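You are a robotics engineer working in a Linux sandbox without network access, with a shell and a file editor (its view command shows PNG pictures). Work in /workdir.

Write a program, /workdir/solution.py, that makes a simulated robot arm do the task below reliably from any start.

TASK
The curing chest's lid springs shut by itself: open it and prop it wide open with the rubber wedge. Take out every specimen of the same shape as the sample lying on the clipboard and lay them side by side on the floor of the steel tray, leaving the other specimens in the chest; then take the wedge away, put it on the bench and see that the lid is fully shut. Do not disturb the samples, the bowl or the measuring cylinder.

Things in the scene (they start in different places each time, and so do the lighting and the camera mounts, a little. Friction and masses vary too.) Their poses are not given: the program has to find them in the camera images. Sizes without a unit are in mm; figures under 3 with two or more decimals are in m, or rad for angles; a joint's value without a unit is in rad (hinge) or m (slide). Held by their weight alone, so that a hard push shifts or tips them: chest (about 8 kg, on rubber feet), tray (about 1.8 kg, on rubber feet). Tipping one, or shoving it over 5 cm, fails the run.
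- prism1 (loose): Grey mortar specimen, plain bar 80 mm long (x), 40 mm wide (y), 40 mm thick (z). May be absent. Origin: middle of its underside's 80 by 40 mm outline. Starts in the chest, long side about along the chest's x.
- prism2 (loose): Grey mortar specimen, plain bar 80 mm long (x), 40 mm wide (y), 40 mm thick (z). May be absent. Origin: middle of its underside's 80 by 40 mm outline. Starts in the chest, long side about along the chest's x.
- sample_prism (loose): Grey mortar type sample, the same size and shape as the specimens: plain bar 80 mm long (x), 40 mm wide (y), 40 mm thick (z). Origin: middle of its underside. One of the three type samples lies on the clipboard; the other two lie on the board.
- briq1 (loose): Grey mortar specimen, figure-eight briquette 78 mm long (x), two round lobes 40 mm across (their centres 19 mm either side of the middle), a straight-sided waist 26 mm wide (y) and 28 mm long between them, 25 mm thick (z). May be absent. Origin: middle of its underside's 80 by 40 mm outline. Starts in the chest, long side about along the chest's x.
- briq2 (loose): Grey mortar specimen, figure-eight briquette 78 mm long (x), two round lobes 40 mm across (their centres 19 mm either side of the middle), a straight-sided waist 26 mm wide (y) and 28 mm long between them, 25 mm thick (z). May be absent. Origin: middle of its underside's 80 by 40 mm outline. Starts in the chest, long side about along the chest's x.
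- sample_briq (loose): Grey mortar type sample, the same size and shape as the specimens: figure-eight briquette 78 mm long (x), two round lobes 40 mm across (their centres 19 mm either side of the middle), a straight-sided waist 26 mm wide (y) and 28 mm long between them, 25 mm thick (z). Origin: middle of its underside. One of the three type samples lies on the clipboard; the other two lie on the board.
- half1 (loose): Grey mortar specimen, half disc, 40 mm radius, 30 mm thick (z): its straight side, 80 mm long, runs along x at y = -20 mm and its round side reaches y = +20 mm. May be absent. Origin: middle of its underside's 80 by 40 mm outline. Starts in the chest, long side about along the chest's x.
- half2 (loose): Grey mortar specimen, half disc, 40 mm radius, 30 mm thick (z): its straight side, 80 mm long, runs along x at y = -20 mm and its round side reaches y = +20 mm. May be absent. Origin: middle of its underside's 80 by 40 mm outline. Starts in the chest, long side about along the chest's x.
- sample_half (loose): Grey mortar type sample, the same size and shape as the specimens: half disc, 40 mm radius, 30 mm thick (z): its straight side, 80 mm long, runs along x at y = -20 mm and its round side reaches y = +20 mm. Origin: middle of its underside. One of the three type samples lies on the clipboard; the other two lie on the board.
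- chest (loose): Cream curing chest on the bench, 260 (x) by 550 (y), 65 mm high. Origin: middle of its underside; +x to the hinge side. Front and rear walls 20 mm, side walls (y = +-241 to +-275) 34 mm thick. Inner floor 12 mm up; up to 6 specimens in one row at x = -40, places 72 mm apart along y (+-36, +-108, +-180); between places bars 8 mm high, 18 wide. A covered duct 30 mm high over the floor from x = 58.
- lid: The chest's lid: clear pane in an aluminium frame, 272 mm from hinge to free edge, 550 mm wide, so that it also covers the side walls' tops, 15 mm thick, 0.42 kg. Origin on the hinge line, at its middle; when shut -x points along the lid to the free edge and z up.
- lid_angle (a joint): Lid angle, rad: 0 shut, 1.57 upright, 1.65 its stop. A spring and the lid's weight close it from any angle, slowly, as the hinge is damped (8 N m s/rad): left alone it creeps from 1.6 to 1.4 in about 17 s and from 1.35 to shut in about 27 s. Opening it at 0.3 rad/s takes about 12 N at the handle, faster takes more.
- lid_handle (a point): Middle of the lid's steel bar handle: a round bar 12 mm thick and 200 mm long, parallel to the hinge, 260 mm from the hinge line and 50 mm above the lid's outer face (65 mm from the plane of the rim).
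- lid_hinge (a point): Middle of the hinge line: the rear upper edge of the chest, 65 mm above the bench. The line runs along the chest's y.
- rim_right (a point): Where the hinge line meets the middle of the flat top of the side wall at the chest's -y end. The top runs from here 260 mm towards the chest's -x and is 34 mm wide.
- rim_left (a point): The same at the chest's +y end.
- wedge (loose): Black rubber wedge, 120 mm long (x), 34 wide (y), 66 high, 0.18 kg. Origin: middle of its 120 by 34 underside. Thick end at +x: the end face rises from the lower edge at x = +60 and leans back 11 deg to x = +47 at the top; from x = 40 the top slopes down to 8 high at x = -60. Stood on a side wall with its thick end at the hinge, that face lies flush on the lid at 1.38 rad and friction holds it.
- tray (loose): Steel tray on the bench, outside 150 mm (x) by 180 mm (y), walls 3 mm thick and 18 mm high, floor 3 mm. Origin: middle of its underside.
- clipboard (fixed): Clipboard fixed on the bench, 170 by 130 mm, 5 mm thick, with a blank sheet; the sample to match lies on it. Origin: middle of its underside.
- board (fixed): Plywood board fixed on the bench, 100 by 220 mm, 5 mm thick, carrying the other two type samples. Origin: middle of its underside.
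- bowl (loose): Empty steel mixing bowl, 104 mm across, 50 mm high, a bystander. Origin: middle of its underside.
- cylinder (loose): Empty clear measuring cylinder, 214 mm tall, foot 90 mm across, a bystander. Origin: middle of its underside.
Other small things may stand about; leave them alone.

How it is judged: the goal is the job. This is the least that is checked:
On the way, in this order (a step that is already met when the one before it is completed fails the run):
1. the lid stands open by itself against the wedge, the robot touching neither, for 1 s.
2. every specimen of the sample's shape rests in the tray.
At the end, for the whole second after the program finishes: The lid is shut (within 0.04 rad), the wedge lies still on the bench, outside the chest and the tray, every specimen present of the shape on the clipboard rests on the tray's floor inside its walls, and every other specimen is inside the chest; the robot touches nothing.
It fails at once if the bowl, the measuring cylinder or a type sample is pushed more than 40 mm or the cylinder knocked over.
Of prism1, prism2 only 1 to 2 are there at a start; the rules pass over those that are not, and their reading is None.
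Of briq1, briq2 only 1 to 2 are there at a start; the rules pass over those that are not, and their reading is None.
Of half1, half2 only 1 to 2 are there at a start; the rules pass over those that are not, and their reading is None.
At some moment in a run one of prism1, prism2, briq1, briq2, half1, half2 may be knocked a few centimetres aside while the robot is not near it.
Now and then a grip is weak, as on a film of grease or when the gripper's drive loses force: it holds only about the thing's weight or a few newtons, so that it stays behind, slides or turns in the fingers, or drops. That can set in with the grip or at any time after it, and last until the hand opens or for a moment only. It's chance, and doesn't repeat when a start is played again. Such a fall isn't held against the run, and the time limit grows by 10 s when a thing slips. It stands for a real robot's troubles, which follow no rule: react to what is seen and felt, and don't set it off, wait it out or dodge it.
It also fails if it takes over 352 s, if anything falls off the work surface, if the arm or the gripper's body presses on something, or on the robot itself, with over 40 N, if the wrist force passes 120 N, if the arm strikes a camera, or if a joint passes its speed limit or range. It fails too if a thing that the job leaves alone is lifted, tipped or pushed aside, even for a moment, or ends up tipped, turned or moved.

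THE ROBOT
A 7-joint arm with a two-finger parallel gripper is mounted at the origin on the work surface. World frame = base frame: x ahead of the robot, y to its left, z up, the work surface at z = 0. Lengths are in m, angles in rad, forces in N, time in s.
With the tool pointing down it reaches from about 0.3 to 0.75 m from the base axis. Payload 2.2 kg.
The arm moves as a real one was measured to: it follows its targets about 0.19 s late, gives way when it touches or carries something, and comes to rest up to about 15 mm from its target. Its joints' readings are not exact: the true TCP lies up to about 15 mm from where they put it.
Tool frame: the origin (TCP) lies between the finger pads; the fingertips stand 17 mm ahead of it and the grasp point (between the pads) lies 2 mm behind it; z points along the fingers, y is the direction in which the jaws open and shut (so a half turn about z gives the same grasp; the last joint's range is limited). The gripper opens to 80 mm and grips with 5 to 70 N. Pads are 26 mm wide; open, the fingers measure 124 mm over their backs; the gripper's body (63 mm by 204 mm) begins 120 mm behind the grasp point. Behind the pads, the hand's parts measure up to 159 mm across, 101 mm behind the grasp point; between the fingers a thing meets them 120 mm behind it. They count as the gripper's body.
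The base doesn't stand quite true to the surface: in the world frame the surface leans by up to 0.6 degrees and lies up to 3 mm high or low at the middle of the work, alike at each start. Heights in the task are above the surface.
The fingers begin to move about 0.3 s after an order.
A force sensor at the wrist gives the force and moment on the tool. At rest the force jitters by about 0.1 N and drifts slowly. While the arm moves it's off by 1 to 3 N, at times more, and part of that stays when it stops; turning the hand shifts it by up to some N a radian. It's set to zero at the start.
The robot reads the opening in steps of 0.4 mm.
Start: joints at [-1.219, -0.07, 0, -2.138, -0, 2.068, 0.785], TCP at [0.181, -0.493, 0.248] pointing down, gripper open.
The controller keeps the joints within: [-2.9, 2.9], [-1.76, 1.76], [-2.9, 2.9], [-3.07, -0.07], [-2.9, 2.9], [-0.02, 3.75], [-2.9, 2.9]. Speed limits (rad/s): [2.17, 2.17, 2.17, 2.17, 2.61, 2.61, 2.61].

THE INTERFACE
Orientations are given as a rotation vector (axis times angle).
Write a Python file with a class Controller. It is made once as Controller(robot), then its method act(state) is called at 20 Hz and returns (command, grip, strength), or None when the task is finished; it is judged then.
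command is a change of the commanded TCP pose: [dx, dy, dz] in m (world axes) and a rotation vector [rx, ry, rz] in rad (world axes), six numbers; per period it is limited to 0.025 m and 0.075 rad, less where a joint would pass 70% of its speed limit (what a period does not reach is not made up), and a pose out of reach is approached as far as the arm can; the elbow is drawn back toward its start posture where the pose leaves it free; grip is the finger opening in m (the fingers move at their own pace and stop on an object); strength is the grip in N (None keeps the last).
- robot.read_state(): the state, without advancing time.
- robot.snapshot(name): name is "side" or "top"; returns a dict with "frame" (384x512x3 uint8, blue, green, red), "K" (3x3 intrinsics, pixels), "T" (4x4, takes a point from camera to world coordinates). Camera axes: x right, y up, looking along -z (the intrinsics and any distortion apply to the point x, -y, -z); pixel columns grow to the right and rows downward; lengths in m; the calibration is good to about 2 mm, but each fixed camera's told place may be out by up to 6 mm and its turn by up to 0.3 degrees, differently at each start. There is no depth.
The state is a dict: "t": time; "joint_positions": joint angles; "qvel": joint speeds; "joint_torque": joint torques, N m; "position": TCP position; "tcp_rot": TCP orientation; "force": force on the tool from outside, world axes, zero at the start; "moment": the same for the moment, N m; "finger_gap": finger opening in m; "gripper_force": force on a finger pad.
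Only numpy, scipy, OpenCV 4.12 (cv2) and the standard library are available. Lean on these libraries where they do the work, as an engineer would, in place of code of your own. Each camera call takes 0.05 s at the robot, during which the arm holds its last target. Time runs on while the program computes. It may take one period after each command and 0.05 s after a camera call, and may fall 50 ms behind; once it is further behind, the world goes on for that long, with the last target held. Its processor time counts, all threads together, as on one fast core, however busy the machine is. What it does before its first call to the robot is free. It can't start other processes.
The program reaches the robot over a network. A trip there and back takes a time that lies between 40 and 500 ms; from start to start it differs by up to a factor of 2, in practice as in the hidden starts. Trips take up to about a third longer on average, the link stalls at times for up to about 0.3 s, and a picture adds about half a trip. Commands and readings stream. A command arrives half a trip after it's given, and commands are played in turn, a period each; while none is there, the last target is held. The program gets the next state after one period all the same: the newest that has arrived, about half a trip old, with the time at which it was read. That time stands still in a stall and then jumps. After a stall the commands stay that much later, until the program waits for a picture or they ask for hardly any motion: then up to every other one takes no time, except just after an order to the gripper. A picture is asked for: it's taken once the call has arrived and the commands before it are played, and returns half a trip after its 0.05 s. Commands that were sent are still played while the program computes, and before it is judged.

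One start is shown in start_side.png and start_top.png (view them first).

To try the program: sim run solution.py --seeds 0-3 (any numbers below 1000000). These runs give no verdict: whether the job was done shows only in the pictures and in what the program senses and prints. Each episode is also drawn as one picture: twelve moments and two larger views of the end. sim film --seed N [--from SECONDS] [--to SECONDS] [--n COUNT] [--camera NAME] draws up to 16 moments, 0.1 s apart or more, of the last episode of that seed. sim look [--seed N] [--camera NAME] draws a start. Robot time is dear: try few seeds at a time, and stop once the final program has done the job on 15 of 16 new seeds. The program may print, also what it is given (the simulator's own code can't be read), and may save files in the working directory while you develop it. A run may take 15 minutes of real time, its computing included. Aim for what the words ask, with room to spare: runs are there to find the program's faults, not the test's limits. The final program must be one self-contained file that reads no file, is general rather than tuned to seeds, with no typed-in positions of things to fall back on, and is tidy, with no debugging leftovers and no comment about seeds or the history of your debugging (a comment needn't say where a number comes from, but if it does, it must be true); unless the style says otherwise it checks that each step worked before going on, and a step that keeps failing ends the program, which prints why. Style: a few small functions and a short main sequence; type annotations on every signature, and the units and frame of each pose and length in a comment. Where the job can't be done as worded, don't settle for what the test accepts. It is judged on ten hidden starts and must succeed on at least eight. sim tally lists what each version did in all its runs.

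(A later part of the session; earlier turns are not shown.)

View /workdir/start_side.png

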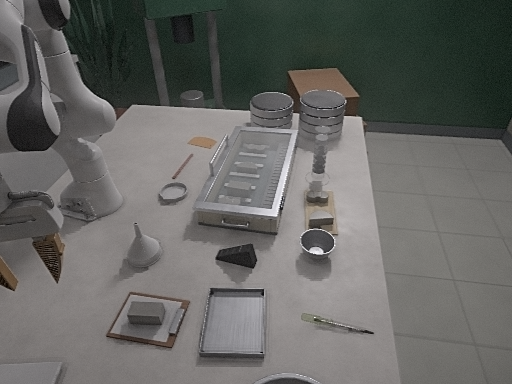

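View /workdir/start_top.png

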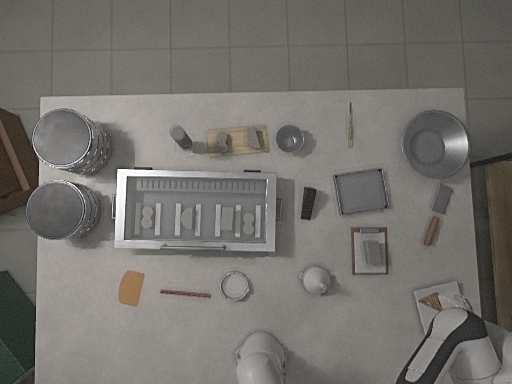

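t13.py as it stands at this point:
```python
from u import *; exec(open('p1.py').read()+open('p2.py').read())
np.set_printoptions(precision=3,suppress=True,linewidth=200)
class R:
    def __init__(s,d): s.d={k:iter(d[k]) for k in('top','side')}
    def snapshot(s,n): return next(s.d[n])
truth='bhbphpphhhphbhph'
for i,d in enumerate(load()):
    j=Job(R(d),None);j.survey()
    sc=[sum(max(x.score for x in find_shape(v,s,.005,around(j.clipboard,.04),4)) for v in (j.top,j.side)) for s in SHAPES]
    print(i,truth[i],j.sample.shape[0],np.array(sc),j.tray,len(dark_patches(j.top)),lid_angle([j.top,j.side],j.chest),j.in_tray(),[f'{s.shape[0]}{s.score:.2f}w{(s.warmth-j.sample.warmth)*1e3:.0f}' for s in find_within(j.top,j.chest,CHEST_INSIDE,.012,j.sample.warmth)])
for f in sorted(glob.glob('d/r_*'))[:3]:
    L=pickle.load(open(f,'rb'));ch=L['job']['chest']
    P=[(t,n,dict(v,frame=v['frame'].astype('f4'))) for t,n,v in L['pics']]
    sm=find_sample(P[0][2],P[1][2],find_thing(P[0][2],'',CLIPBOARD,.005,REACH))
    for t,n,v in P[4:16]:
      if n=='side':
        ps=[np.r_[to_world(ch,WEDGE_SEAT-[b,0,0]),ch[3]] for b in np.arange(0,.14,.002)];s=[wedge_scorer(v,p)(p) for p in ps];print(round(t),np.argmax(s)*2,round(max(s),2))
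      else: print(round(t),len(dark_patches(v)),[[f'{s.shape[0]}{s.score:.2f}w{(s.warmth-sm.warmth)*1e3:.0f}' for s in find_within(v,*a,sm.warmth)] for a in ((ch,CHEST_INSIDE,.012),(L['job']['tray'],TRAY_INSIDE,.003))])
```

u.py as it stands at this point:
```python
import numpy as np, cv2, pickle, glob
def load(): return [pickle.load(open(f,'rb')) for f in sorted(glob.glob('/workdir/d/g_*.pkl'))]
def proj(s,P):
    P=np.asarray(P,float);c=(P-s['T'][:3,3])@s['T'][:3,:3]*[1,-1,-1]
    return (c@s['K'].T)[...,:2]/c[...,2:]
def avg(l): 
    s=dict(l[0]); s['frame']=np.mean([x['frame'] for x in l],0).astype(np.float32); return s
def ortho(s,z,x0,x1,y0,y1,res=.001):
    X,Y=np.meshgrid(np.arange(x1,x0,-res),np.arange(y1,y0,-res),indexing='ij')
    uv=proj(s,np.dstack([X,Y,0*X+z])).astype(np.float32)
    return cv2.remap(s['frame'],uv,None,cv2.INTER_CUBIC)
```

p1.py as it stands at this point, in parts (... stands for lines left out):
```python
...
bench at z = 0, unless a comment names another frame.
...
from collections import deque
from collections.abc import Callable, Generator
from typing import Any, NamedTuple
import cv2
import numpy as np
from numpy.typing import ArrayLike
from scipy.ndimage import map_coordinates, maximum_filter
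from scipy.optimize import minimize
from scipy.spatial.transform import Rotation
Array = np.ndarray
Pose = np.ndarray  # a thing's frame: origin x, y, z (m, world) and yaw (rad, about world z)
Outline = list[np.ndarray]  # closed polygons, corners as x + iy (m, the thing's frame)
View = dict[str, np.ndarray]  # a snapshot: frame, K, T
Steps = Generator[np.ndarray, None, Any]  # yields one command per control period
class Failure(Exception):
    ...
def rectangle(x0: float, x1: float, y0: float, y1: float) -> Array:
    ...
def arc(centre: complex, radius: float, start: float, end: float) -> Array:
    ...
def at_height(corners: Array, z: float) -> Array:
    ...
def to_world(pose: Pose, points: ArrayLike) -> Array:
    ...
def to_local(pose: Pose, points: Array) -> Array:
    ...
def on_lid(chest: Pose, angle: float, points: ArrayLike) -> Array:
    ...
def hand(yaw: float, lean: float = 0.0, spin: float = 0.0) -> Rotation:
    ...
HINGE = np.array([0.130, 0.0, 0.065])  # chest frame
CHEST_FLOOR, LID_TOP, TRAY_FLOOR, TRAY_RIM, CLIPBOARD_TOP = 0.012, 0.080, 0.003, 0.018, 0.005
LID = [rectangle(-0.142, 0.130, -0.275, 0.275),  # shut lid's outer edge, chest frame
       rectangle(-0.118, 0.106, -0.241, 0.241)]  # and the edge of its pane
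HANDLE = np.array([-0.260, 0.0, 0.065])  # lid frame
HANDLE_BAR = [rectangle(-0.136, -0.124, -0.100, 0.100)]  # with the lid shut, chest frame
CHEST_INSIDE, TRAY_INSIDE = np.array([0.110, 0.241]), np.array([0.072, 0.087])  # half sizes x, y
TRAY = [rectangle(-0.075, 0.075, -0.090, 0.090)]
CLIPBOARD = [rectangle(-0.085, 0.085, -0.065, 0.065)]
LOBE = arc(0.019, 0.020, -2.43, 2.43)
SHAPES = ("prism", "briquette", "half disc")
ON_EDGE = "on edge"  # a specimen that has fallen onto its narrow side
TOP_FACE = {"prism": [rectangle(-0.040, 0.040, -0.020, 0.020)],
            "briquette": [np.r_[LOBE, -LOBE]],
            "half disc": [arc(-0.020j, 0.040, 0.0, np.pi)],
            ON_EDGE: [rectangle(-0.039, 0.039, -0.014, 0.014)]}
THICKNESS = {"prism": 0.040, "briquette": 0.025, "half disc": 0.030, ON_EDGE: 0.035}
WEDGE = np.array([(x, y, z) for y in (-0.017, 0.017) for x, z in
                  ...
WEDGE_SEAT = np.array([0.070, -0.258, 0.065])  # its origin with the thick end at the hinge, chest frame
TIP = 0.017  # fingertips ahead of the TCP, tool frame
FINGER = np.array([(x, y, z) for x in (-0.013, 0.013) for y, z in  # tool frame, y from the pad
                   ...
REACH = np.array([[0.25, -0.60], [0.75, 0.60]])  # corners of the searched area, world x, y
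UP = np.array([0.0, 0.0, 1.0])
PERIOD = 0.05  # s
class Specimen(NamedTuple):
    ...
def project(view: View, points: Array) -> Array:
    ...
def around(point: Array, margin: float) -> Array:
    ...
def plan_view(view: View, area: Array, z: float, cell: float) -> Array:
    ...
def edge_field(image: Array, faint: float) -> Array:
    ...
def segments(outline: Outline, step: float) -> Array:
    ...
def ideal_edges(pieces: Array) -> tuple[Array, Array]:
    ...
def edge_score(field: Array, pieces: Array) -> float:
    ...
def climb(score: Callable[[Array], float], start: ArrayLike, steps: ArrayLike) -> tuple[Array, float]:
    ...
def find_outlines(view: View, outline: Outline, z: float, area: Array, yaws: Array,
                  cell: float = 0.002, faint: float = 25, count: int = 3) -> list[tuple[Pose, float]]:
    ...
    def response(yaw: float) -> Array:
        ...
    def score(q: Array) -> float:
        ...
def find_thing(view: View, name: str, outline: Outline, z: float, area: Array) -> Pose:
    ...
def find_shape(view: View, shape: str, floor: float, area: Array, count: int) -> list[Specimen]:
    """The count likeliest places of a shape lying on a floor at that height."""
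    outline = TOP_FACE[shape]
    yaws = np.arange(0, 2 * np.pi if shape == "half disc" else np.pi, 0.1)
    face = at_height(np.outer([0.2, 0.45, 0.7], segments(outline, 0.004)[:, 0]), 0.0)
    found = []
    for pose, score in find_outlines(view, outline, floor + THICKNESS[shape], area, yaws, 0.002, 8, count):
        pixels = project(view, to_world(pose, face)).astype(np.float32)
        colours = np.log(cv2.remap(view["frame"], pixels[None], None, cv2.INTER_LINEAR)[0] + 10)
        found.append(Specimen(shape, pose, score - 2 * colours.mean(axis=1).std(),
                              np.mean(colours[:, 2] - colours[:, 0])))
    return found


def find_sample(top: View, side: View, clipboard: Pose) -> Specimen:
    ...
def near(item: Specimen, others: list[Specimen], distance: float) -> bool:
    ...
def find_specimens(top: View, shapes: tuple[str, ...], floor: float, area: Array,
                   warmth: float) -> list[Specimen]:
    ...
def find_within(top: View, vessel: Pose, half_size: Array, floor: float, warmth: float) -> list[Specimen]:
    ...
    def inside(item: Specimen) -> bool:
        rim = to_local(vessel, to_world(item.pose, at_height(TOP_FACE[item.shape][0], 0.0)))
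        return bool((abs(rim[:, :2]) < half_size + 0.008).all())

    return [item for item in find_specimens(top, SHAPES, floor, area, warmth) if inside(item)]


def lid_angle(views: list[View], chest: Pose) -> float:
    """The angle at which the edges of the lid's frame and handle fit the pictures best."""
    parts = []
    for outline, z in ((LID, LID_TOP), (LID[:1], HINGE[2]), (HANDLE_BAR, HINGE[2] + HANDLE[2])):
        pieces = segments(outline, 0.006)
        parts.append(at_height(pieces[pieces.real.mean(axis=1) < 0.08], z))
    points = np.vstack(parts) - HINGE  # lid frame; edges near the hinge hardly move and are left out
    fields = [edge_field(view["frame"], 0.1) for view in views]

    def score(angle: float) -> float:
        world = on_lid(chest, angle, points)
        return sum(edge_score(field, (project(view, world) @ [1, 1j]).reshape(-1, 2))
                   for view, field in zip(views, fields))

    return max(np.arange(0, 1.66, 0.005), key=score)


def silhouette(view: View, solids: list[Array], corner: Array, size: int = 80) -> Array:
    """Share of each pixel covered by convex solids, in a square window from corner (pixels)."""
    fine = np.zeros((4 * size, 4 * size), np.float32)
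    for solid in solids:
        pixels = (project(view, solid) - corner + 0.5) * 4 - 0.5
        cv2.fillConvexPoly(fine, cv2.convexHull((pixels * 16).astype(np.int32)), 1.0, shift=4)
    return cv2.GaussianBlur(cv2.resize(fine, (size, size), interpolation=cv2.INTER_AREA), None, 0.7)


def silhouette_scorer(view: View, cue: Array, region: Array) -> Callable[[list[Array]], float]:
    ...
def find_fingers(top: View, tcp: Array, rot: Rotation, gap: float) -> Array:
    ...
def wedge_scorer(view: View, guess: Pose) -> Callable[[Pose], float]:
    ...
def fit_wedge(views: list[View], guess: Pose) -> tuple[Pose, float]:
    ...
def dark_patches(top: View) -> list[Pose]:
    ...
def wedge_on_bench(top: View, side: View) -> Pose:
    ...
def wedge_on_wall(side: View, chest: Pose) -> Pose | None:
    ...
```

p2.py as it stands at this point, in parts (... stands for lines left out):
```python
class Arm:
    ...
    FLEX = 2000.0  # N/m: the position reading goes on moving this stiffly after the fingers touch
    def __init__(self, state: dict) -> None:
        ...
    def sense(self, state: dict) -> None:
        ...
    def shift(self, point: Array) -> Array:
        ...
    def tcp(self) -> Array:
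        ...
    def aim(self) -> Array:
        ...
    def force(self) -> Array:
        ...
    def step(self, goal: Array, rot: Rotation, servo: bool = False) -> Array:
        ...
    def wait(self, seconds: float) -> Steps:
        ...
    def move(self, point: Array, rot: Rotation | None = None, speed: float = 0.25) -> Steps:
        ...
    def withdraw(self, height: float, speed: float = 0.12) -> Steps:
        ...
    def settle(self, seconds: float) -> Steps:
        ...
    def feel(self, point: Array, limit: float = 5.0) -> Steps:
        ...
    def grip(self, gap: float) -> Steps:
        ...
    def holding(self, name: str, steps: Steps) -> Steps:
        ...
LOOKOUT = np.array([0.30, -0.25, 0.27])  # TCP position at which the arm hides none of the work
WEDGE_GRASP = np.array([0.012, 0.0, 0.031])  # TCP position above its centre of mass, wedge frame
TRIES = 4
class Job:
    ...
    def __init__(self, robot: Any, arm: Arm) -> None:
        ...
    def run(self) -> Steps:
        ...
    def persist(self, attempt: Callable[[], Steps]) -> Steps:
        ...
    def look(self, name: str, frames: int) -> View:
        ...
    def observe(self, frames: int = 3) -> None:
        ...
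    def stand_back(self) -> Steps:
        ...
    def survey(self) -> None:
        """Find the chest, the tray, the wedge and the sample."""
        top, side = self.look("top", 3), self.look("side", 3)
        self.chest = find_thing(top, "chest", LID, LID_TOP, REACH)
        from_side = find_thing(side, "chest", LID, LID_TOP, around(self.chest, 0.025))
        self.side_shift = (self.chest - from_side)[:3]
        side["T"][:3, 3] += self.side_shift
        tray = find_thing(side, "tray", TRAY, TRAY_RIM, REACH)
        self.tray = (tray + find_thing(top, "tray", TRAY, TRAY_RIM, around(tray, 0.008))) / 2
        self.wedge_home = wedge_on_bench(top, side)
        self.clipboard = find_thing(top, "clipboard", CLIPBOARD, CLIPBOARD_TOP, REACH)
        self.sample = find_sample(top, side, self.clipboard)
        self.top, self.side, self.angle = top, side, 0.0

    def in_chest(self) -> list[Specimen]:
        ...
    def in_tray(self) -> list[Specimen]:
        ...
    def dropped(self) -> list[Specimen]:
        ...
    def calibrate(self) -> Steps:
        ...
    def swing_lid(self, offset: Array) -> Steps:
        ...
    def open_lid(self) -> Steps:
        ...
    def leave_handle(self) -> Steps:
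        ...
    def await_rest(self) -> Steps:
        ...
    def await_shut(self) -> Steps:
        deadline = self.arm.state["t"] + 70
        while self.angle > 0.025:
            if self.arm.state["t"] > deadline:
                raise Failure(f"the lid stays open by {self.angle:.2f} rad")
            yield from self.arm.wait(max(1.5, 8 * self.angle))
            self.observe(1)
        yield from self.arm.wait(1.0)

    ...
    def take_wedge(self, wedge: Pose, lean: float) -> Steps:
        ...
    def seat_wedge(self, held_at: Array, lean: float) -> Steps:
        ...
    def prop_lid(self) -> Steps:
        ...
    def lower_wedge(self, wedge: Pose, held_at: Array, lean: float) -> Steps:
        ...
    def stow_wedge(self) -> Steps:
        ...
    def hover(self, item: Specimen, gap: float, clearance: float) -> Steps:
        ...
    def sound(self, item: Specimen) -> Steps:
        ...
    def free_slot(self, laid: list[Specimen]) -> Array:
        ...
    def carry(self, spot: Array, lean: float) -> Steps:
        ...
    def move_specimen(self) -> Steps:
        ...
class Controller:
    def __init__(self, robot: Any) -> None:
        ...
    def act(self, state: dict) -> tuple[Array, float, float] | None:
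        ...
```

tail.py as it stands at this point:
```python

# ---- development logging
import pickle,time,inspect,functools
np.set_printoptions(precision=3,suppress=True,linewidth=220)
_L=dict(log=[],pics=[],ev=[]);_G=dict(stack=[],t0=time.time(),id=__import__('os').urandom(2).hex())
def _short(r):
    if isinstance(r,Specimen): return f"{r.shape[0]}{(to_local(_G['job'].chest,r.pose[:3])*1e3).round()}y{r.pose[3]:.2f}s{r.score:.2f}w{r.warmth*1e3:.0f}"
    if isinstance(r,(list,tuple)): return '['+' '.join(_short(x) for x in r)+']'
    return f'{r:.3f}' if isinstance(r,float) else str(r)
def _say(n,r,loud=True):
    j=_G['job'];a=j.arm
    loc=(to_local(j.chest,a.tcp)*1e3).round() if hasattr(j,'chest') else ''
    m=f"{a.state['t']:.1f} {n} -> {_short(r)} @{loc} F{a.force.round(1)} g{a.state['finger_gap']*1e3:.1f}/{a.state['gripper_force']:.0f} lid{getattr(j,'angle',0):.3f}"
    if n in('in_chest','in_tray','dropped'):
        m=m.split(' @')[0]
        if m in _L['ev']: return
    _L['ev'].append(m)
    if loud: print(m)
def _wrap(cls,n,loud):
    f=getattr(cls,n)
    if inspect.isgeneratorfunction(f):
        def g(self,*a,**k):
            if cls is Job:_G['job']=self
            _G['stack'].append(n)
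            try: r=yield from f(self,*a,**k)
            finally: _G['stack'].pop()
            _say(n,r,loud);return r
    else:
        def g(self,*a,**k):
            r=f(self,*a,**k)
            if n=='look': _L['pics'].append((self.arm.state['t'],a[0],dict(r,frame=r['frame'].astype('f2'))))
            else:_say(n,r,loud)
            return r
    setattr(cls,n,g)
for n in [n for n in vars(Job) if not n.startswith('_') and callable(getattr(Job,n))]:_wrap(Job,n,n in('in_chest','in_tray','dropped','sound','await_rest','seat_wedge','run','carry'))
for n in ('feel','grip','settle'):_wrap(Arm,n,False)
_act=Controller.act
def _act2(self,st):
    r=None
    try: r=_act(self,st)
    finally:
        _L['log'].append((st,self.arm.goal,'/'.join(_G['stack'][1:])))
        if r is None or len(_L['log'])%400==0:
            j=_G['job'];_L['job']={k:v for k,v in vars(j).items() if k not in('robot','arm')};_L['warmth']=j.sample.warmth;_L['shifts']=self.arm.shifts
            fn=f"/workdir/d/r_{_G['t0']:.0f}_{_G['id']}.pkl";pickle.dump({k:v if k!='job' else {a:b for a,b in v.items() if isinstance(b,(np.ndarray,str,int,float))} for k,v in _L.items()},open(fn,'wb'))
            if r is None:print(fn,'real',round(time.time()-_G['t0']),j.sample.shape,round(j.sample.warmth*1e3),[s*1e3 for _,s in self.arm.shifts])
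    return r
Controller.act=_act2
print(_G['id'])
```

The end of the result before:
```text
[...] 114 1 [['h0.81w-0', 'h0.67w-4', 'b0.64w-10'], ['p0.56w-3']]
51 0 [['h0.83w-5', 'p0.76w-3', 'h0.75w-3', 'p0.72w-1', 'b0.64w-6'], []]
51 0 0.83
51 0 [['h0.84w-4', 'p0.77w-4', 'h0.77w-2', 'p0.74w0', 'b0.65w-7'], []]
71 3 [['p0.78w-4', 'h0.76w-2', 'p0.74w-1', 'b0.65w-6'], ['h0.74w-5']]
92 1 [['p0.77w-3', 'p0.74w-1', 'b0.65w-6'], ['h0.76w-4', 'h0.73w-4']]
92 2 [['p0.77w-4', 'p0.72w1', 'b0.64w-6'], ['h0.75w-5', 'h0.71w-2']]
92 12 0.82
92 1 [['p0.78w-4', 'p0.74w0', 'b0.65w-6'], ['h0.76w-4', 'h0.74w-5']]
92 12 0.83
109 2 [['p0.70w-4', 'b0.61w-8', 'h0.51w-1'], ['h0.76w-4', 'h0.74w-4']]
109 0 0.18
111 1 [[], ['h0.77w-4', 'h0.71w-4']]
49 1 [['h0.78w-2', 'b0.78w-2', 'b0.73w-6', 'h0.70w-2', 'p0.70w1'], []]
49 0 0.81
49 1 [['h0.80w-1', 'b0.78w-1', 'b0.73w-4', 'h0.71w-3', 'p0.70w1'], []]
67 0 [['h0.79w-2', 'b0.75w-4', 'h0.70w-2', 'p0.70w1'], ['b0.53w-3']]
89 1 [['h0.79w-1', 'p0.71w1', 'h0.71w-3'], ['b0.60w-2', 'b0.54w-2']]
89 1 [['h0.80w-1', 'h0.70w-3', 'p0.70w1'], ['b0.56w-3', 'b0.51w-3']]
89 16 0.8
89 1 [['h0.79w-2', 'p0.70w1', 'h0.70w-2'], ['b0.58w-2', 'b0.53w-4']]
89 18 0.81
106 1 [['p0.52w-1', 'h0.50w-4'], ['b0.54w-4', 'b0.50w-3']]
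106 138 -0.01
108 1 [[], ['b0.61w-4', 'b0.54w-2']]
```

```bash
cd /workdir; python3 - <<'E'
s=open('p1.py').read()
s=s.replace('''        found.append(Specimen(shape, pose, score - 2 * colours.mean(axis=1).std(),
                              np.mean(colours[:, 2] - colours[:, 0])))''','''        grey = colours.mean(axis=1)
        mottling = np.mean(abs(grey - np.median(grey)))
        found.append(Specimen(shape, pose, score - 3 * mottling, np.mean(colours[:, 2] - colours[:, 0])))''')
s=s.replace('''def lid_angle(views: list[View], chest: Pose) -> float:
    """The angle at which the edges of the lid's frame and handle fit the pictures best."""''','''def lid_scorer(view: View) -> Callable[[Pose, float], float]:
    """A function of the chest's pose and the lid's angle that rates the fit of frame and handle."""''')
i=s.index('    fields = [edge_field(view["frame"], 0.1)');j=s.index('def silhouette(')
s=s[:i]+'''    field = edge_field(view["frame"], 0.1)
    return lambda chest, angle: edge_score(
        field, (project(view, on_lid(chest, angle, points)) @ [1, 1j]).reshape(-1, 2))


def lid_angle(views: list[View], chest: Pose) -> float:
    scorers = [lid_scorer(view) for view in views]
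    return max(np.arange(0, 1.66, 0.005), key=lambda angle: sum(score(chest, angle) for score in scorers))


def alignment(view: View, chest: Pose) -> Array:
    """The level shift of a camera after which it sees the shut chest at this pose."""
    score, steps = lid_scorer(view), np.arange(-0.024, 0.025, 0.002)
    shifts = [np.array([x, y, 0, 0]) for x in steps for y in steps]
    return max(shifts, key=lambda shift: score(chest - shift, 0.0))[:3]


'''+s[j:]
open('p1.py','w').write(s)
s=open('p2.py').read()
s=s.replace('''        from_side = find_thing(side, "chest", LID, LID_TOP, around(self.chest, 0.025))
        self.side_shift = (self.chest - from_side)[:3]
''','''        self.side_shift = alignment(side, self.chest)
''').replace('''        self.top, self.side, self.angle = top, side, 0.0
''','''        self.top, self.side = top, side
        self.angle = self.shut_angle = lid_angle([top, side], self.chest)
''').replace('self.angle > 0.025','self.angle > self.shut_angle + 0.018')
open('p2.py','w').write(s)
E
sed -i 's/j.tray,len/j.tray,j.side_shift,len/' t13.py; python3 t13.py | awk 'NR<=16 || NR%3==0'; cat p1.py p2.py > solution.py; cat solution.py tail.py > dev.py; time sim run dev.py --seeds 2-5
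```

```text
0 b b [0.646 1.176 0.724] [ 0.581 -0.364  0.     0.072] [0.    0.006 0.   ] 1 0.0 [] []
1 h h [0.849 0.734 1.306] [ 0.557 -0.372  0.    -0.032] [-0.006  0.012  0.   ] 1 0.0 [] []
2 b b [0.586 1.176 0.681] [ 0.56  -0.382  0.    -0.107] [0.    0.002 0.   ] 1 0.0 [] []
3 p p [1.207 0.76  0.984] [ 0.545 -0.381  0.    -0.134] [-0.024  0.002  0.   ] 1 0.0 [] []
4 h h [0.771 0.596 1.32 ] [ 0.57  -0.379  0.    -0.096] [-0.004  0.008  0.   ] 1 0.0 [] []
5 p p [1.269 0.771 1.015] [ 0.574 -0.37   0.    -0.125] [-0.008  0.002  0.   ] 1 0.0 [] []
6 p p [1.205 0.772 1.023] [ 0.579 -0.355  0.     0.126] [0.01  0.006 0.   ] 1 0.005 [] []
7 h h [0.833 0.563 1.227] [ 0.579 -0.388  0.    -0.037] [-0.002  0.008  0.   ] 1 0.005 [] []
8 h h [0.749 0.628 0.98 ] [ 0.584 -0.374  0.    -0.056] [-0.006 -0.006  0.   ] 1 0.005 [] []
9 h h [0.825 0.681 1.33 ] [ 0.563 -0.364  0.     0.099] [ 0.    -0.002  0.   ] 1 0.0 [] []
10 p p [1.243 0.756 1.015] [ 0.567 -0.389  0.     0.104] [-0.004 -0.004  0.   ] 1 0.0 [] []
11 h h [0.806 0.609 1.325] [ 0.558 -0.36   0.    -0.108] [ 0.    -0.002  0.   ] 1 0.0 [] []
12 b b [0.659 1.253 0.738] [ 0.562 -0.381  0.    -0.112] [0.004 0.008 0.   ] 1 0.005 [] []
13 h h [0.804 0.666 1.3  ] [ 0.566 -0.355  0.    -0.15 ] [0.012 0.006 0.   ] 1 0.0 [] []
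14 p p [1.268 0.82  1.076] [ 0.573 -0.369  0.     0.069] [0.    0.014 0.   ] 1 0.0 [] []
15 h h [0.809 0.683 1.311] [ 0.575 -0.393  0.    -0.042] [0. 0. 0.] 1 0.005 [] ['h0.75w-21', 'p0.67w-22', 'p0.65w-20']
51 0 0.81
95 1 [['h0.80w-1', 'h0.67w-3', 'b0.64w-10'], ['p0.56w-2']]
95 1 [['h0.79w-1', 'h0.68w-4', 'b0.65w-10'], ['p0.58w-3']]
111 138 -0.01
51 0 0.83
92 1 [['p0.77w-3', 'p0.74w-1', 'b0.66w-6'], ['h0.76w-4', 'h0.73w-4']]
92 1 [['p0.77w-4', 'p0.73w0', 'b0.65w-6'], ['h0.76w-4', 'h0.73w-5']]
109 0 0.18
49 0 0.81
89 1 [['h0.79w-1', 'p0.71w1', 'h0.70w-3'], ['b0.60w-2', 'b0.55w-2']]
89 1 [['h0.78w-2', 'p0.69w1', 'h0.69w-2'], ['b0.58w-2', 'b0.55w-4']]
106 138 -0.01
seed 2: stopped at 149.23 s: the program stopped with an error, or used up its computing time (149.23 s, 8.18 s of it while the program computed)
  peaks (forces smoothed over 0.04 s; joint_speed as a share of its limit): {'wrist_N': 16.69, 'joint_speed': 0.64}
  printed:
    Traceback (most recent call last):
      File "/workdir/dev.py", line 829, in _act2
        fn=f"/workdir/d/r_{_G['t0']:.0f}_{_G['id']}.pkl";pickle.dump({k:v if k!='job' else {a:b for a,b in v.items() if isinstance(b,(np.ndarray,str,int,float))} for k,v in _L.items()},open(fn,'wb'))
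                                                         ~~~~~~~~~~~^^^^^^^^^^^^^^^^^^^^^^^^^^^^^^^^^^^^^^^^^^^^^^^^^^^^^^^^^^^^^^^^^^^^^^^^^^^^^^^^^^^^^^^^^^^^^^^^^^^^^^^^^^^^^^^^^^^^^^^^^^^^^^^^^^^
    OSError: [Errno 27] File too large
    7988
    51.3 seat_wedge -> None @[  93. -258.  101.] F[-6.9  1.5  7.4] g31.7/50 lid0.000
    55.2 in_chest -> [p[-38.  38.  52.]y3.04s0.69w82]
    145.0 await_rest -> None @[-166. -482.  269.] F[0.2 0.3 0.1] g62.2/0 lid1.195
    145.0 in_chest -> [p[-38.  37.  52.]y3.04s0.70w82]
    145.0 in_tray -> []
seed 3: ran (163.76 s, 11.26 s of it while the program computed)
  peaks (forces smoothed over 0.04 s; joint_speed as a share of its limit): {'wrist_N': 15.93, 'joint_speed': 0.63}
  printed:
    1155
    50.5 seat_wedge -> None @[  89. -257.   98.] F[-6.   1.5  6.7] g32.1/50 lid0.000
    54.4 in_chest -> [b[-39.  38.  37.]y0.14s0.60w58]
    106.0 await_rest -> None @[-212. -450.  269.] F[-0.4  0.  -0.2] g62.2/0 lid1.065
    106.0 in_chest -> [b[-39.  38.  37.]y0.13s0.56w58]
    106.0 in_tray -> []
    128.2 carry -> None @[  41. -623.   32.] F[-0.8  0.5  4.1] g33.2/49 lid1.065
    132.5 in_tray -> [b[  48. -621.   28.]y-0.04s0.61w59]
    132.5 in_chest -> []
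    162.3 run -> None @[-209. -447.  267.] F[ 0.   0.7 -0.3] g62.2/0 lid0.000
    /workdir/d/r_1799219769_1155.pkl real 406 briquette 63 [array([-5.578, -2.016, -4.632]), array([-4.752, -5.517, -4.364])]
seed 4: ran (166.89 s, 12.48 s of it while the program computed)
  peaks (forces smoothed over 0.04 s; joint_speed as a share of its limit): {'wrist_N': 16.79, 'joint_speed': 0.7}
  printed:
    51c7
    51.2 seat_wedge -> None @[  87. -259.   97.] F[-6.3  0.6  7.6] g32.1/50 lid0.000
    55.1 in_chest -> [h[ -42. -108.   42.]y6.13s0.79w61]
    106.9 await_rest -> None @[-182. -496.  269.] F[ 0.6 -0.4  0.3] g62.2/0 lid1.235
    106.9 in_chest -> [h[ -42. -108.   42.]y6.13s0.78w61]
    106.9 in_tray -> []
    125.9 carry -> None @[  98. -630.   34.] F[-0.4  0.6  4.9] g37.1/50 lid1.230
    130.2 in_tray -> [h[ 104. -621.   33.]y6.18s0.66w59]
    130.2 in_chest -> []
    165.4 run -> None @[-181. -472.  268.] F[ 1.  -0.3 -0.1] g62.2/0 lid0.000
    /workdir/d/r_1799219769_51c7.pkl real 380 half disc 65 [array([-8.278,  1.172, -3.313]), array([-7.234, -1.767, -4.19 ])]
seed 5: ran (68.35 s, 7.12 s of it while the program computed)
  peaks (forces smoothed over 0.04 s; joint_speed as a share of its limit): {'wrist_N': 15.26, 'joint_speed': 0.69}
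  printed:
    dd81
    50.6 seat_wedge -> None @[  93. -258.  104.] F[-6.9 -0.1  8.1] g31.7/50 lid0.000
    Trying again: the wedge is not standing at the hinge.
    Trying again: the wedge is not standing on the bench with its thin end toward the robot.
    Trying again: the wedge is not standing on the bench with its thin end toward the robot.
    Stopped: the wedge is not standing on the bench with its thin end toward the robot.
    /workdir/d/r_1799219769_dd81.pkl real 169 prism 74 [array([-4.212, -0.663, -3.556]), array([-2.058, -4.101, -4.435])]
seed 2 drawn, picture: /workdir/pics/film_30_2.png
seed 3 drawn, picture: /workdir/pics/film_30_3.png
seed 4 drawn, picture: /workdir/pics/film_30_4.png
seed 5 drawn, picture: /workdir/pics/film_30_5.png
4 run

real	6m56.488s
user	0m0.046s
sys	0m0.012s
```

```bash
cd /workdir; cat >> u.py <<'E'
def run(i):
    L=pickle.load(open(glob.glob(f'/workdir/d/r_*{i}.pkl')[0],'rb'))
    L['pics']=[(t,n,dict(v,frame=(cv2.imdecode(v['frame'],1) if v['frame'].ndim<3 else v['frame']).astype('f4'))) for t,n,v in L['pics']]
    return L
E
sed -i "s/frame=r\['frame'\].astype('f2')/frame=cv2.imencode('.png',r['frame'].round().astype('u1'))[1]/; s/if n=='look': _L/if n=='look':\n                if len(_L['pics'])<140: _L/" tail.py
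cat > t14.py <<'E'
from u import *; from solution import *
for i in ('1155','51c7'):
    L=run(i);print(L['job']['side_shift'],[(e.split()[0],e.split('lid')[-1]) for e in L['ev'] if 'observe' in e])
print('\n'.join(e for e in L['ev'] if 'observe' not in e))
q=np.array([s['qvel'] for s,_,_ in L['log']]);r=(abs(q)/[2.17,2.17,2.17,2.17,2.61,2.61,2.61]);k=r.max(1).argmax();print(L['log'][k][0]['t'],r[k],L['log'][k][2])
L=run('dd81');ch=L['job']['chest'];print(L['job']['side_shift'])
for t,n,v in L['pics'][4:]:
    if n=='side':
        ps=[np.r_[to_world(ch,WEDGE_SEAT-[b,0,0]),ch[3]] for b in np.arange(0,.14,.002)];s=[wedge_scorer(v,p)(p) for p in ps];print(round(t),np.argmax(s)*2,round(max(s),2))
E
python3 t14.py
```

View /workdir/pics/film_30_5.png

```text
[2.08166817e-17 2.00000000e-03 0.00000000e+00] [('54.4', '1.565'), ('59.7', '1.505'), ('62.8', '1.465'), ('66.0', '1.420'), ('69.0', '1.380'), ('72.1', '1.350'), ('75.2', '1.320'), ('78.2', '1.290'), ('81.3', '1.255'), ('84.5', '1.220'), ('87.5', '1.185'), ('90.6', '1.155'), ('93.7', '1.120'), ('96.7', '1.085'), ('99.8', '1.070'), ('102.9', '1.065'), ('106.0', '1.065'), ('106.0', '1.065'), ('132.5', '1.065'), ('150.1', '0.635'), ('156.3', '0.230'), ('158.7', '0.045'), ('160.8', '0.000')]
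[-0.004  0.008  0.   ] [('55.1', '1.540'), ('60.0', '1.490'), ('63.1', '1.445'), ('66.2', '1.390'), ('69.4', '1.365'), ('72.5', '1.355'), ('75.6', '1.340'), ('78.7', '1.330'), ('81.9', '1.315'), ('84.9', '1.300'), ('88.1', '1.285'), ('91.2', '1.270'), ('94.2', '1.260'), ('97.4', '1.250'), ('100.5', '1.235'), ('103.8', '1.230'), ('106.9', '1.235'), ('106.9', '1.230'), ('130.2', '1.230'), ('149.3', '0.900'), ('157.8', '0.415'), ('161.8', '0.140'), ('163.9', '0.000')]
0.0 survey -> None @[-276. -748.  247.] F[0. 0. 0.] g80.5/0 lid0.000
11.7 feel -> [0.51  0.004 0.1  ] @[  -1. -220.   97.] F[-2.9  0.8  7.1] g80.2/4 lid0.000
19.5 feel -> [0.554 0.421 0.101] @[ -1. 199.  98.] F[-2.  -2.   7.4] g80.2/4 lid0.000
20.0 calibrate -> None @[ -0. 203. 103.] F[ 1.  -0.5 -0.1] g80.2/0 lid0.000
20.0 persist -> None @[ -0. 203. 103.] F[ 1.  -0.5 -0.1] g80.2/0 lid0.000
21.7 await_shut -> None @[  4. 207. 139.] F[0.6 0.  0.2] g80.2/0 lid0.000
25.6 settle -> None @[-142.    3.  183.] F[ 0.9  0.5 -0.2] g45.0/0 lid0.000
27.8 settle -> None @[-129.    2.  128.] F[0.9 0.2 0.4] g45.0/0 lid0.000
28.9 grip -> None @[-131.    1.  121.] F[-2.2  0.4  1.1] g8.2/50 lid0.000
36.7 swing_lid -> None @[213.  -3. 317.] F[-3.3 -1.9  5.1] g8.2/50 lid0.000
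37.6 grip -> None @[218.  -2. 310.] F[1.1 0.7 0. ] g25.8/0 lid0.000
40.0 leave_handle -> None @[ -27. -269.  402.] F[-0.6  1.1  0.2] g25.8/0 lid0.000
40.0 open_lid -> None @[ -27. -269.  402.] F[-0.6  1.1  0.2] g25.8/0 lid0.000
44.1 settle -> None @[  38. -405.   33.] F[ 1.  -0.1 -0.2] g62.2/0 lid0.000
45.1 grip -> None @[  38. -407.   31.] F[ 0.  -0.2 -0.4] g32.1/50 lid0.000
45.1 take_wedge -> [ 0.015 -0.     0.031] @[  38. -407.   31.] F[ 0.  -0.2 -0.4] g32.1/50 lid0.000
48.2 settle -> None @[  72. -261.  111.] F[ 0.2  0.  -1.9] g32.1/50 lid0.000
49.5 feel -> [ 0.593 -0.042  0.103] @[  88. -256.  103.] F[-3.5  0.3  0.3] g32.1/50 lid0.000
51.2 feel -> [ 0.594 -0.044  0.1  ] @[  87. -259.   97.] F[-6.3  0.6  7.6] g32.1/50 lid0.000
51.2 seat_wedge -> None @[  87. -259.   97.] F[-6.3  0.6  7.6] g32.1/50 lid0.000
52.2 grip -> None @[  92. -259.  101.] F[ 0.9  0.  -0. ] g61.8/0 lid0.000
55.1 stand_back -> None @[-176. -491.  265.] F[ 0.7 -0.6  0.2] g62.2/0 lid1.540
55.1 in_chest -> [h[ -42. -108.   42.]y6.13s0.79w61]
106.9 await_rest -> None @[-182. -496.  269.] F[ 0.6 -0.4  0.3] g62.2/0 lid1.235
106.9 prop_lid -> None @[-182. -496.  269.] F[ 0.6 -0.4  0.3] g62.2/0 lid1.230
106.9 persist -> None @[-182. -496.  269.] F[ 0.6 -0.4  0.3] g62.2/0 lid1.230
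106.9 in_chest -> [h[ -42. -108.   42.]y6.13s0.78w61]
106.9 in_tray -> []
114.1 grip -> None @[ -41. -110.   97.] F[ 0.6  0.5 -1.1] g55.9/0 lid1.230
114.5 settle -> None @[ -40. -107.   73.] F[ 1.1  0.2 -0.3] g55.9/0 lid1.230
114.5 hover -> 0.014 @[ -40. -107.   73.] F[ 1.1  0.2 -0.3] g55.9/0 lid1.230
116.7 feel -> None @[ -44. -109.   44.] F[ 0.7 -0.1  0. ] g55.9/0 lid1.230
117.4 settle -> None @[ -43. -109.   42.] F[ 0.7 -0.2  0.2] g55.9/0 lid1.230
118.4 grip -> None @[ -43. -108.   40.] F[ 0.3 -0.4  1. ] g37.1/50 lid1.230
118.4 free_slot -> [ 0.566 -0.416  0.003] @[ -43. -108.   40.] F[ 0.3 -0.4  1. ] g37.1/50 lid1.230
124.0 settle -> None @[ 101. -628.   49.] F[ 0.8 -0.3 -1.1] g37.1/50 lid1.230
125.9 feel -> [ 0.565 -0.415  0.037] @[  98. -630.   34.] F[-0.4  0.6  4.9] g37.1/50 lid1.230
125.9 carry -> None @[  98. -630.   34.] F[-0.4  0.6  4.9] g37.1/50 lid1.230
126.8 grip -> None @[ 103. -633.   38.] F[ 0.9 -0.2 -0.2] g54.0/0 lid1.230
130.2 stand_back -> None @[-147. -509.  266.] F[-0.5  0.5  0.7] g54.0/0 lid1.230
130.2 in_tray -> [h[ 104. -621.   33.]y6.18s0.66w59]
130.2 move_specimen -> None @[-147. -509.  266.] F[-0.5  0.5  0.7] g54.0/0 lid1.230
130.2 persist -> None @[-147. -509.  266.] F[-0.5  0.5  0.7] g54.0/0 lid1.230
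130.2 in_chest -> []
139.6 settle -> None @[  69. -256.   98.] F[ 0.6 -0.1  0.4] g62.2/0 lid1.230
140.6 grip -> None @[  69. -257.   95.] F[-1.4 -0.3  2.7] g32.1/50 lid1.230
140.6 take_wedge -> [0.015 0.    0.03 ] @[  69. -257.   95.] F[-1.4 -0.3  2.7] g32.1/50 lid1.230
145.3 feel -> [ 0.532 -0.166  0.033] @[  39. -388.   30.] F[-1.2  1.2  3.7] g32.1/50 lid1.230
145.3 lower_wedge -> None @[  39. -388.   30.] F[-1.2  1.2  3.7] g32.1/50 lid1.230
146.3 grip -> None @[  49. -394.   32.] F[0.8 0.  0.4] g61.8/0 lid1.230
149.3 stand_back -> None @[-158. -465.  257.] F[0.4 0.9 1.1] g62.2/0 lid0.900
149.3 stow_wedge -> None @[-158. -465.  257.] F[0.4 0.9 1.1] g62.2/0 lid0.900
149.3 persist -> None @[-158. -465.  257.] F[0.4 0.9 1.1] g62.2/0 lid0.900
165.4 await_shut -> None @[-181. -472.  268.] F[ 1.  -0.3 -0.1] g62.2/0 lid0.000
165.4 run -> None @[-181. -472.  268.] F[ 1.  -0.3 -0.1] g62.2/0 lid0.000
142.2667 [0.27472533 0.00127072 0.17701422 0.03381064 0.58093191 0.00459301
 0.69567378] persist/stow_wedge/lower_wedge
[-0.024  0.002  0.   ]
54 26 0.81
58 28 0.81
60 28 0.8
63 30 0.78
66 30 0.78
```

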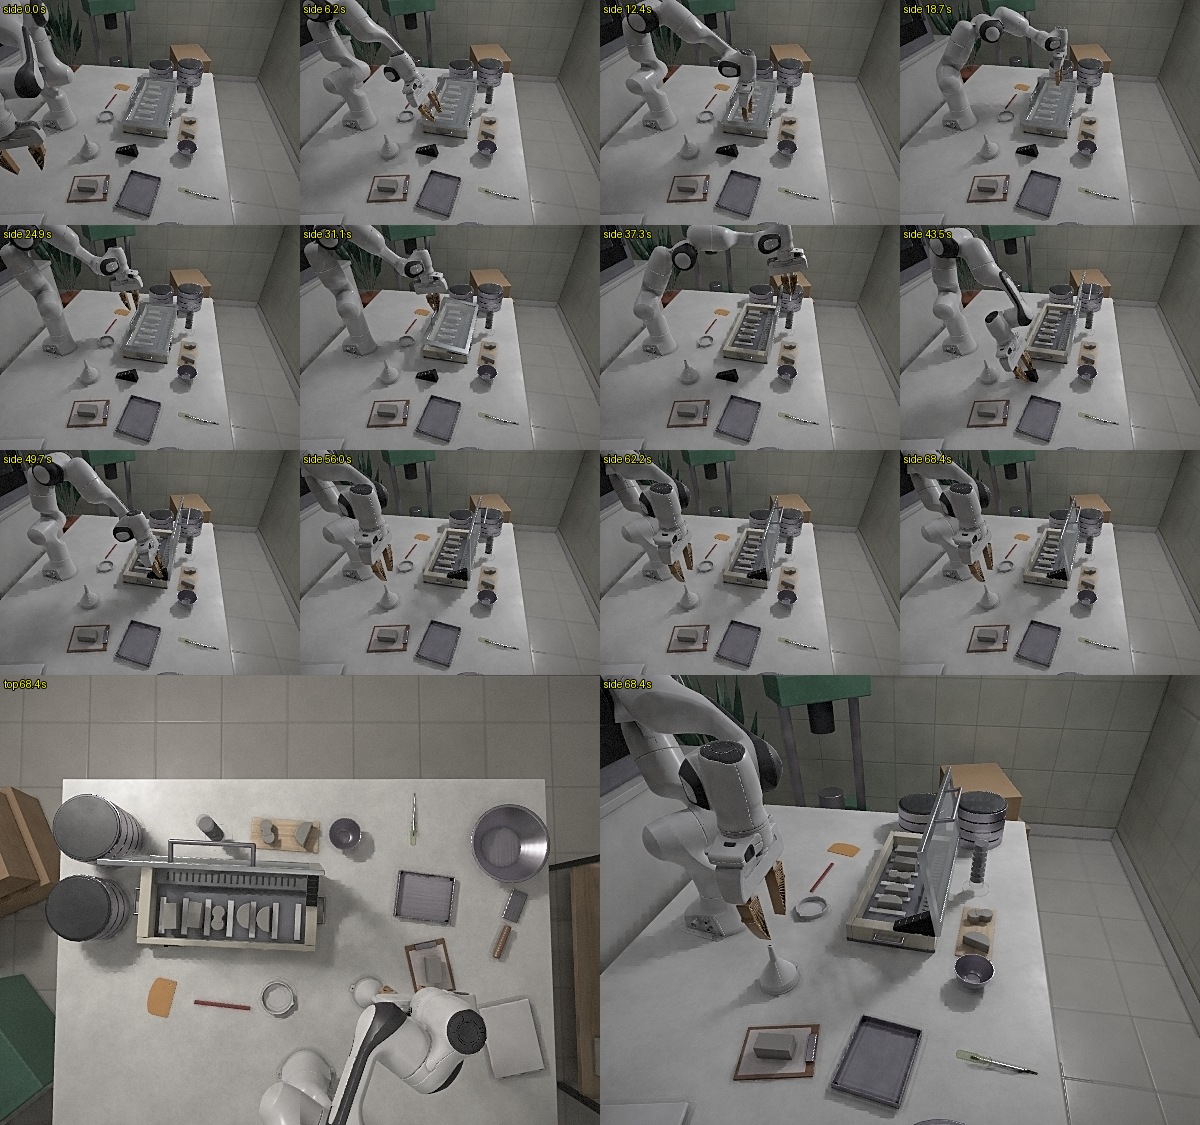

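```bash
cd /workdir; cat > t15.py <<'E'
from u import *; from solution import *
np.set_printoptions(precision=2,suppress=True,linewidth=200)
for i in ('1155','51c7','dd81'):
    L=run(i);print(i,L['job']['wedge_home'],L['job']['chest'])
    last=-9
    for s,g,tag in L['log']:
        r=abs(s['qvel'])/[2.17,2.17,2.17,2.17,2.61,2.61,2.61]
        if (r.max()>.5 or s['joint_positions'][5]>2.85) and s['t']>last+.9: last=s['t'];print(round(s['t'],1),tag[8:],s['position'],s['joint_positions'],r.argmax()+1,r.max().round(2))
E
python3 t15.py
```

```text
1155 [ 0.51 -0.2   0.   -0.  ] [0.51 0.2  0.   0.02]
5.5 calibrate [ 0.44 -0.12  0.17] [-0.43 -0.42  0.21 -2.87  0.48  2.86  0.4 ] 1 0.34
6.4 calibrate [ 0.5  -0.02  0.14] [ 0.05 -0.15  0.04 -2.79  0.66  3.18  0.19] 3 0.05
7.3 calibrate [ 0.5  -0.02  0.14] [ 0.08 -0.15  0.   -2.79  0.64  3.18  0.2 ] 5 0.08
12.8 calibrate [0.51 0.17 0.14] [ 0.11 -0.    0.23 -2.43 -0.14  2.63  1.21] 7 0.51
38.7 prop_lid/open_lid/leave_handle [0.66 0.12 0.4 ] [ 0.29  0.09 -0.09 -1.65 -0.05  2.02 -0.23] 4 0.51
41.0 prop_lid/take_wedge [ 0.48 -0.19  0.13] [-0.03 -0.11 -0.36 -2.64  0.47  2.86 -0.06] 5 0.46
42.0 prop_lid/take_wedge [ 0.51 -0.2   0.08] [-0.09  0.12 -0.25 -2.51  0.86  2.92 -0.36] 5 0.16
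42.9 prop_lid/take_wedge/settle [ 0.52 -0.21  0.04] [-0.27  0.29 -0.04 -2.4   1.04  2.98 -0.53] 3 0.05
43.8 prop_lid/take_wedge/grip [ 0.53 -0.2   0.04] [-0.36  0.29  0.06 -2.4   1.04  3.01 -0.53] 1 0.05
44.8 prop_lid/seat_wedge [ 0.53 -0.2   0.04] [-0.43  0.29  0.13 -2.41  1.01  3.02 -0.53] 1 0.03
45.7 prop_lid/seat_wedge [ 0.53 -0.21  0.11] [-0.4   0.1   0.03 -2.46  0.6   2.9  -0.14] 2 0.13
46.6 prop_lid/seat_wedge [ 0.57 -0.06  0.12] [-0.18  0.08  0.09 -2.48  0.24  2.93  0.43] 7 0.16
47.5 prop_lid/seat_wedge/settle [ 0.59 -0.06  0.11] [-0.17  0.14  0.08 -2.43  0.21  2.94  0.47] 4 0.01
48.4 prop_lid/seat_wedge/feel [ 0.6  -0.05  0.11] [-0.16  0.16  0.08 -2.4   0.19  2.94  0.49] 2 0.03
49.4 prop_lid/seat_wedge/feel [ 0.61 -0.05  0.11] [-0.15  0.19  0.07 -2.38  0.16  2.93  0.52] 3 0.0
50.3 prop_lid/seat_wedge/feel [ 0.6  -0.05  0.1 ] [-0.15  0.2   0.07 -2.38  0.16  2.95  0.52] 6 0.01
51.2 prop_lid/grip [ 0.61 -0.05  0.1 ] [-0.16  0.2   0.07 -2.38  0.16  2.97  0.52] 4 0.01
52.2 prop_lid/stand_back [ 0.61 -0.05  0.13] [-0.16  0.15  0.07 -2.38  0.16  2.94  0.52] 2 0.14
137.2 stow_wedge [ 0.42 -0.12  0.22] [-0.43 -0.57  0.1  -2.8   0.34  2.55  0.15] 6 0.5
138.1 stow_wedge/take_wedge [ 0.5  -0.05  0.18] [ 0.15 -0.26 -0.15 -2.8   0.75  3.14  0.01] 1 0.46
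139.0 stow_wedge/take_wedge [ 0.55 -0.06  0.14] [ 0.55  0.03 -0.48 -2.52  1.5   3.15 -0.66] 5 0.28
140.0 stow_wedge/take_wedge/settle [ 0.58 -0.05  0.11] [ 0.48  0.19 -0.41 -2.38  1.74  3.12 -0.86] 3 0.03
140.9 stow_wedge/take_wedge/grip [ 0.57 -0.05  0.1 ] [ 0.45  0.21 -0.38 -2.36  1.82  3.12 -0.94] 7 0.02
141.8 stow_wedge/lower_wedge [ 0.58 -0.05  0.1 ] [ 0.45  0.21 -0.38 -2.36  1.83  3.12 -0.95] 1 0.0
142.8 stow_wedge/lower_wedge [ 0.55 -0.05  0.11] [ 0.43  0.14 -0.36 -2.43  1.83  3.13 -0.96] 4 0.06
143.7 stow_wedge/lower_wedge [ 0.52 -0.21  0.11] [ 0.12  0.11 -0.43 -2.47  1.52  2.96 -0.95] 1 0.07
144.6 stow_wedge/lower_wedge [ 0.51 -0.2   0.05] [ 0.03  0.27 -0.34 -2.4   1.87  2.9  -1.3 ] 3 0.02
145.6 stow_wedge/lower_wedge/feel [ 0.52 -0.2   0.04] [-0.01  0.28 -0.3  -2.38  1.89  2.9  -1.32] 2 0.04
146.5 stow_wedge/grip [ 0.53 -0.2   0.04] [-0.03  0.31 -0.29 -2.36  1.94  2.89 -1.38] 1 0.01
147.4 stow_wedge/stand_back [ 0.53 -0.2   0.04] [-0.04  0.31 -0.28 -2.36  1.94  2.89 -1.38] 5 0.01
148.3 stow_wedge/stand_back [ 0.48 -0.21  0.12] [-0.11 -0.01 -0.25 -2.57  1.47  2.94 -0.99] 5 0.42
149.3 stow_wedge/stand_back [ 0.43 -0.21  0.19] [-0.33 -0.38 -0.14 -2.8   0.88  2.88 -0.49] 5 0.13
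51c7 [ 0.51 -0.18  0.   -0.02] [ 0.53  0.22  0.   -0.11]
5.9 calibrate [ 0.44 -0.11  0.17] [-0.48 -0.45  0.33 -2.89  0.39  2.87  0.64] 6 0.26
6.9 calibrate [0.5  0.   0.14] [-0.49 -0.19  0.6  -2.82  0.26  3.19  0.74] 5 0.04
7.8 calibrate [0.5  0.01 0.14] [-0.5  -0.19  0.6  -2.82  0.22  3.19  0.78] 5 0.02
13.4 calibrate [0.53 0.19 0.15] [ 0.14  0.06  0.24 -2.33 -0.24  2.58  1.45] 7 0.51
39.0 prop_lid/open_lid/leave_handle [0.72 0.17 0.4 ] [ 0.33  0.36 -0.08 -1.29 -0.09  1.91 -0.22] 4 0.52
41.6 prop_lid/take_wedge [ 0.49 -0.17  0.15] [ 0.02 -0.16 -0.37 -2.66  0.3   2.86  0.15] 5 0.53
42.5 prop_lid/take_wedge [ 0.51 -0.18  0.09] [-0.02  0.11 -0.28 -2.52  0.81  2.94 -0.26] 5 0.16
43.4 prop_lid/take_wedge/settle [ 0.53 -0.19  0.04] [-0.22  0.3  -0.05 -2.39  1.01  3.   -0.44] 3 0.06
44.4 prop_lid/take_wedge/grip [ 0.54 -0.19  0.03] [-0.33  0.31  0.07 -2.39  1.01  3.04 -0.44] 3 0.06
45.3 prop_lid/seat_wedge [ 0.54 -0.19  0.03] [-0.41  0.31  0.15 -2.4   0.96  3.06 -0.43] 1 0.04
46.2 prop_lid/seat_wedge [ 0.55 -0.2   0.1 ] [-0.36  0.14  0.05 -2.45  0.58  2.95 -0.07] 2 0.17
47.2 prop_lid/seat_wedge [ 0.57 -0.04  0.11] [-0.11  0.09  0.04 -2.49 -0.01  2.95  0.8 ] 7 0.22
48.1 prop_lid/seat_wedge/settle [ 0.59 -0.05  0.11] [-0.09  0.13  0.01 -2.45 -0.04  2.96  0.85] 4 0.02
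49.0 prop_lid/seat_wedge/feel [ 0.6  -0.04  0.11] [-0.09  0.16  0.01 -2.42 -0.04  2.96  0.85] 4 0.03
50.0 prop_lid/seat_wedge/feel [ 0.6  -0.04  0.11] [-0.08  0.18  0.01 -2.39 -0.04  2.95  0.85] 1 0.0
50.9 prop_lid/seat_wedge/feel [ 0.6  -0.05  0.1 ] [-0.08  0.2   0.   -2.39 -0.04  2.96  0.85] 6 0.01
51.8 prop_lid/grip [ 0.6  -0.05  0.1 ] [-0.07  0.19 -0.   -2.41 -0.04  2.99  0.85] 4 0.01
52.7 prop_lid/stand_back [ 0.61 -0.05  0.11] [-0.07  0.18 -0.   -2.4  -0.04  2.98  0.85] 2 0.07
129.5 move_specimen/stand_back [ 0.51 -0.38  0.22] [-0.62  0.32 -0.03 -1.71  0.02  2.02  0.21] 4 0.51
136.9 stow_wedge/take_wedge [ 0.47 -0.03  0.19] [-0.32 -0.44  0.32 -2.83  0.31  2.86  0.6 ] 2 0.12
137.8 stow_wedge/take_wedge [ 0.54 -0.04  0.16] [-0.41 -0.09  0.36 -2.63  0.05  3.    0.79] 5 0.1
138.7 stow_wedge/take_wedge/settle [ 0.58 -0.05  0.1 ] [-0.3   0.14  0.17 -2.51 -0.34  3.1   1.08] 1 0.09
139.6 stow_wedge/take_wedge/grip [ 0.58 -0.04  0.1 ] [-0.18  0.15  0.07 -2.51 -0.34  3.11  1.09] 1 0.04
140.5 stow_wedge/take_wedge/grip [ 0.58 -0.04  0.1 ] [-0.13  0.16  0.02 -2.51 -0.31  3.12  1.08] 5 0.02
141.5 stow_wedge/lower_wedge [ 0.57 -0.04  0.1 ] [-0.1   0.13 -0.   -2.55 -0.26  3.13  1.04] 4 0.09
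142.4 stow_wedge/lower_wedge [ 0.54 -0.12  0.11] [-0.32  0.07  0.18 -2.59  0.53  3.11  0.19] 7 0.62
143.3 stow_wedge/lower_wedge [ 0.53 -0.15  0.06] [-0.53  0.22  0.36 -2.49  1.08  3.14 -0.46] 7 0.23
144.2 stow_wedge/lower_wedge/feel [ 0.54 -0.16  0.05] [-0.63  0.28  0.45 -2.45  1.13  3.17 -0.53] 1 0.05
145.2 stow_wedge/lower_wedge/feel [ 0.54 -0.17  0.03] [-0.78  0.36  0.59 -2.44  1.04  3.24 -0.52] 5 0.08
146.1 stow_wedge/grip [ 0.55 -0.18  0.04] [-0.85  0.38  0.61 -2.45  0.82  3.26 -0.34] 5 0.08
147.0 stow_wedge/stand_back [ 0.55 -0.18  0.04] [-0.88  0.38  0.62 -2.47  0.65  3.26 -0.2 ] 1 0.08
dd81 [ 0.44 -0.18  0.   -0.1 ] [ 0.53  0.24  0.   -0.06]
5.9 calibrate [ 0.44 -0.1   0.17] [-0.45 -0.44  0.32 -2.88  0.4   2.86  0.62] 6 0.26
6.8 calibrate [0.51 0.02 0.14] [-0.46 -0.16  0.58 -2.8   0.25  3.19  0.72] 5 0.05
7.8 calibrate [0.51 0.02 0.14] [-0.46 -0.16  0.58 -2.8   0.19  3.19  0.77] 5 0.03
13.5 calibrate [0.53 0.22 0.15] [ 0.19  0.08  0.22 -2.31 -0.26  2.59  1.46] 7 0.51
39.0 prop_lid/open_lid/leave_handle [0.72 0.19 0.4 ] [ 0.36  0.36 -0.08 -1.28 -0.09  1.91 -0.23] 4 0.52
41.5 prop_lid/take_wedge [ 0.43 -0.15  0.16] [-0.09 -0.37 -0.32 -2.84  0.03  2.86  0.39] 2 0.29
42.5 prop_lid/take_wedge [ 0.43 -0.17  0.09] [ 0.44 -0.11 -0.76 -2.78  0.72  3.06 -0.15] 5 0.67
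43.4 prop_lid/take_wedge/settle [ 0.46 -0.18  0.04] [ 0.35  0.21 -0.58 -2.56  1.45  3.   -0.74] 3 0.11
44.3 prop_lid/take_wedge/grip [ 0.46 -0.18  0.03] [ 0.19  0.21 -0.41 -2.55  1.47  3.01 -0.76] 3 0.07
45.2 prop_lid/seat_wedge [ 0.47 -0.18  0.04] [ 0.08  0.18 -0.31 -2.57  1.3   3.03 -0.63] 5 0.54
46.2 prop_lid/seat_wedge [ 0.48 -0.15  0.11] [-0.01 -0.07 -0.25 -2.71  0.42  3.01  0.19] 7 0.31
47.1 prop_lid/seat_wedge/settle [ 0.58 -0.02  0.11] [ 0.05  0.11 -0.09 -2.5   0.02  3.01  0.78] 4 0.05
48.1 prop_lid/seat_wedge/feel [ 0.59 -0.02  0.11] [ 0.04  0.15 -0.08 -2.45  0.02  3.    0.78] 5 0.01
49.0 prop_lid/seat_wedge/feel [ 0.6  -0.02  0.11] [ 0.03  0.18 -0.06 -2.41  0.01  2.99  0.79] 4 0.03
49.9 prop_lid/seat_wedge/feel [ 0.61 -0.02  0.11] [ 0.02  0.2  -0.05 -2.37  0.01  2.96  0.79] 1 0.0
50.8 prop_lid/grip [ 0.61 -0.02  0.11] [ 0.01  0.2  -0.04 -2.37  0.01  2.96  0.79] 1 0.0
51.8 prop_lid/stand_back [ 0.61 -0.02  0.11] [ 0.    0.2  -0.04 -2.37  0.01  2.96  0.79] 1 0.0
```

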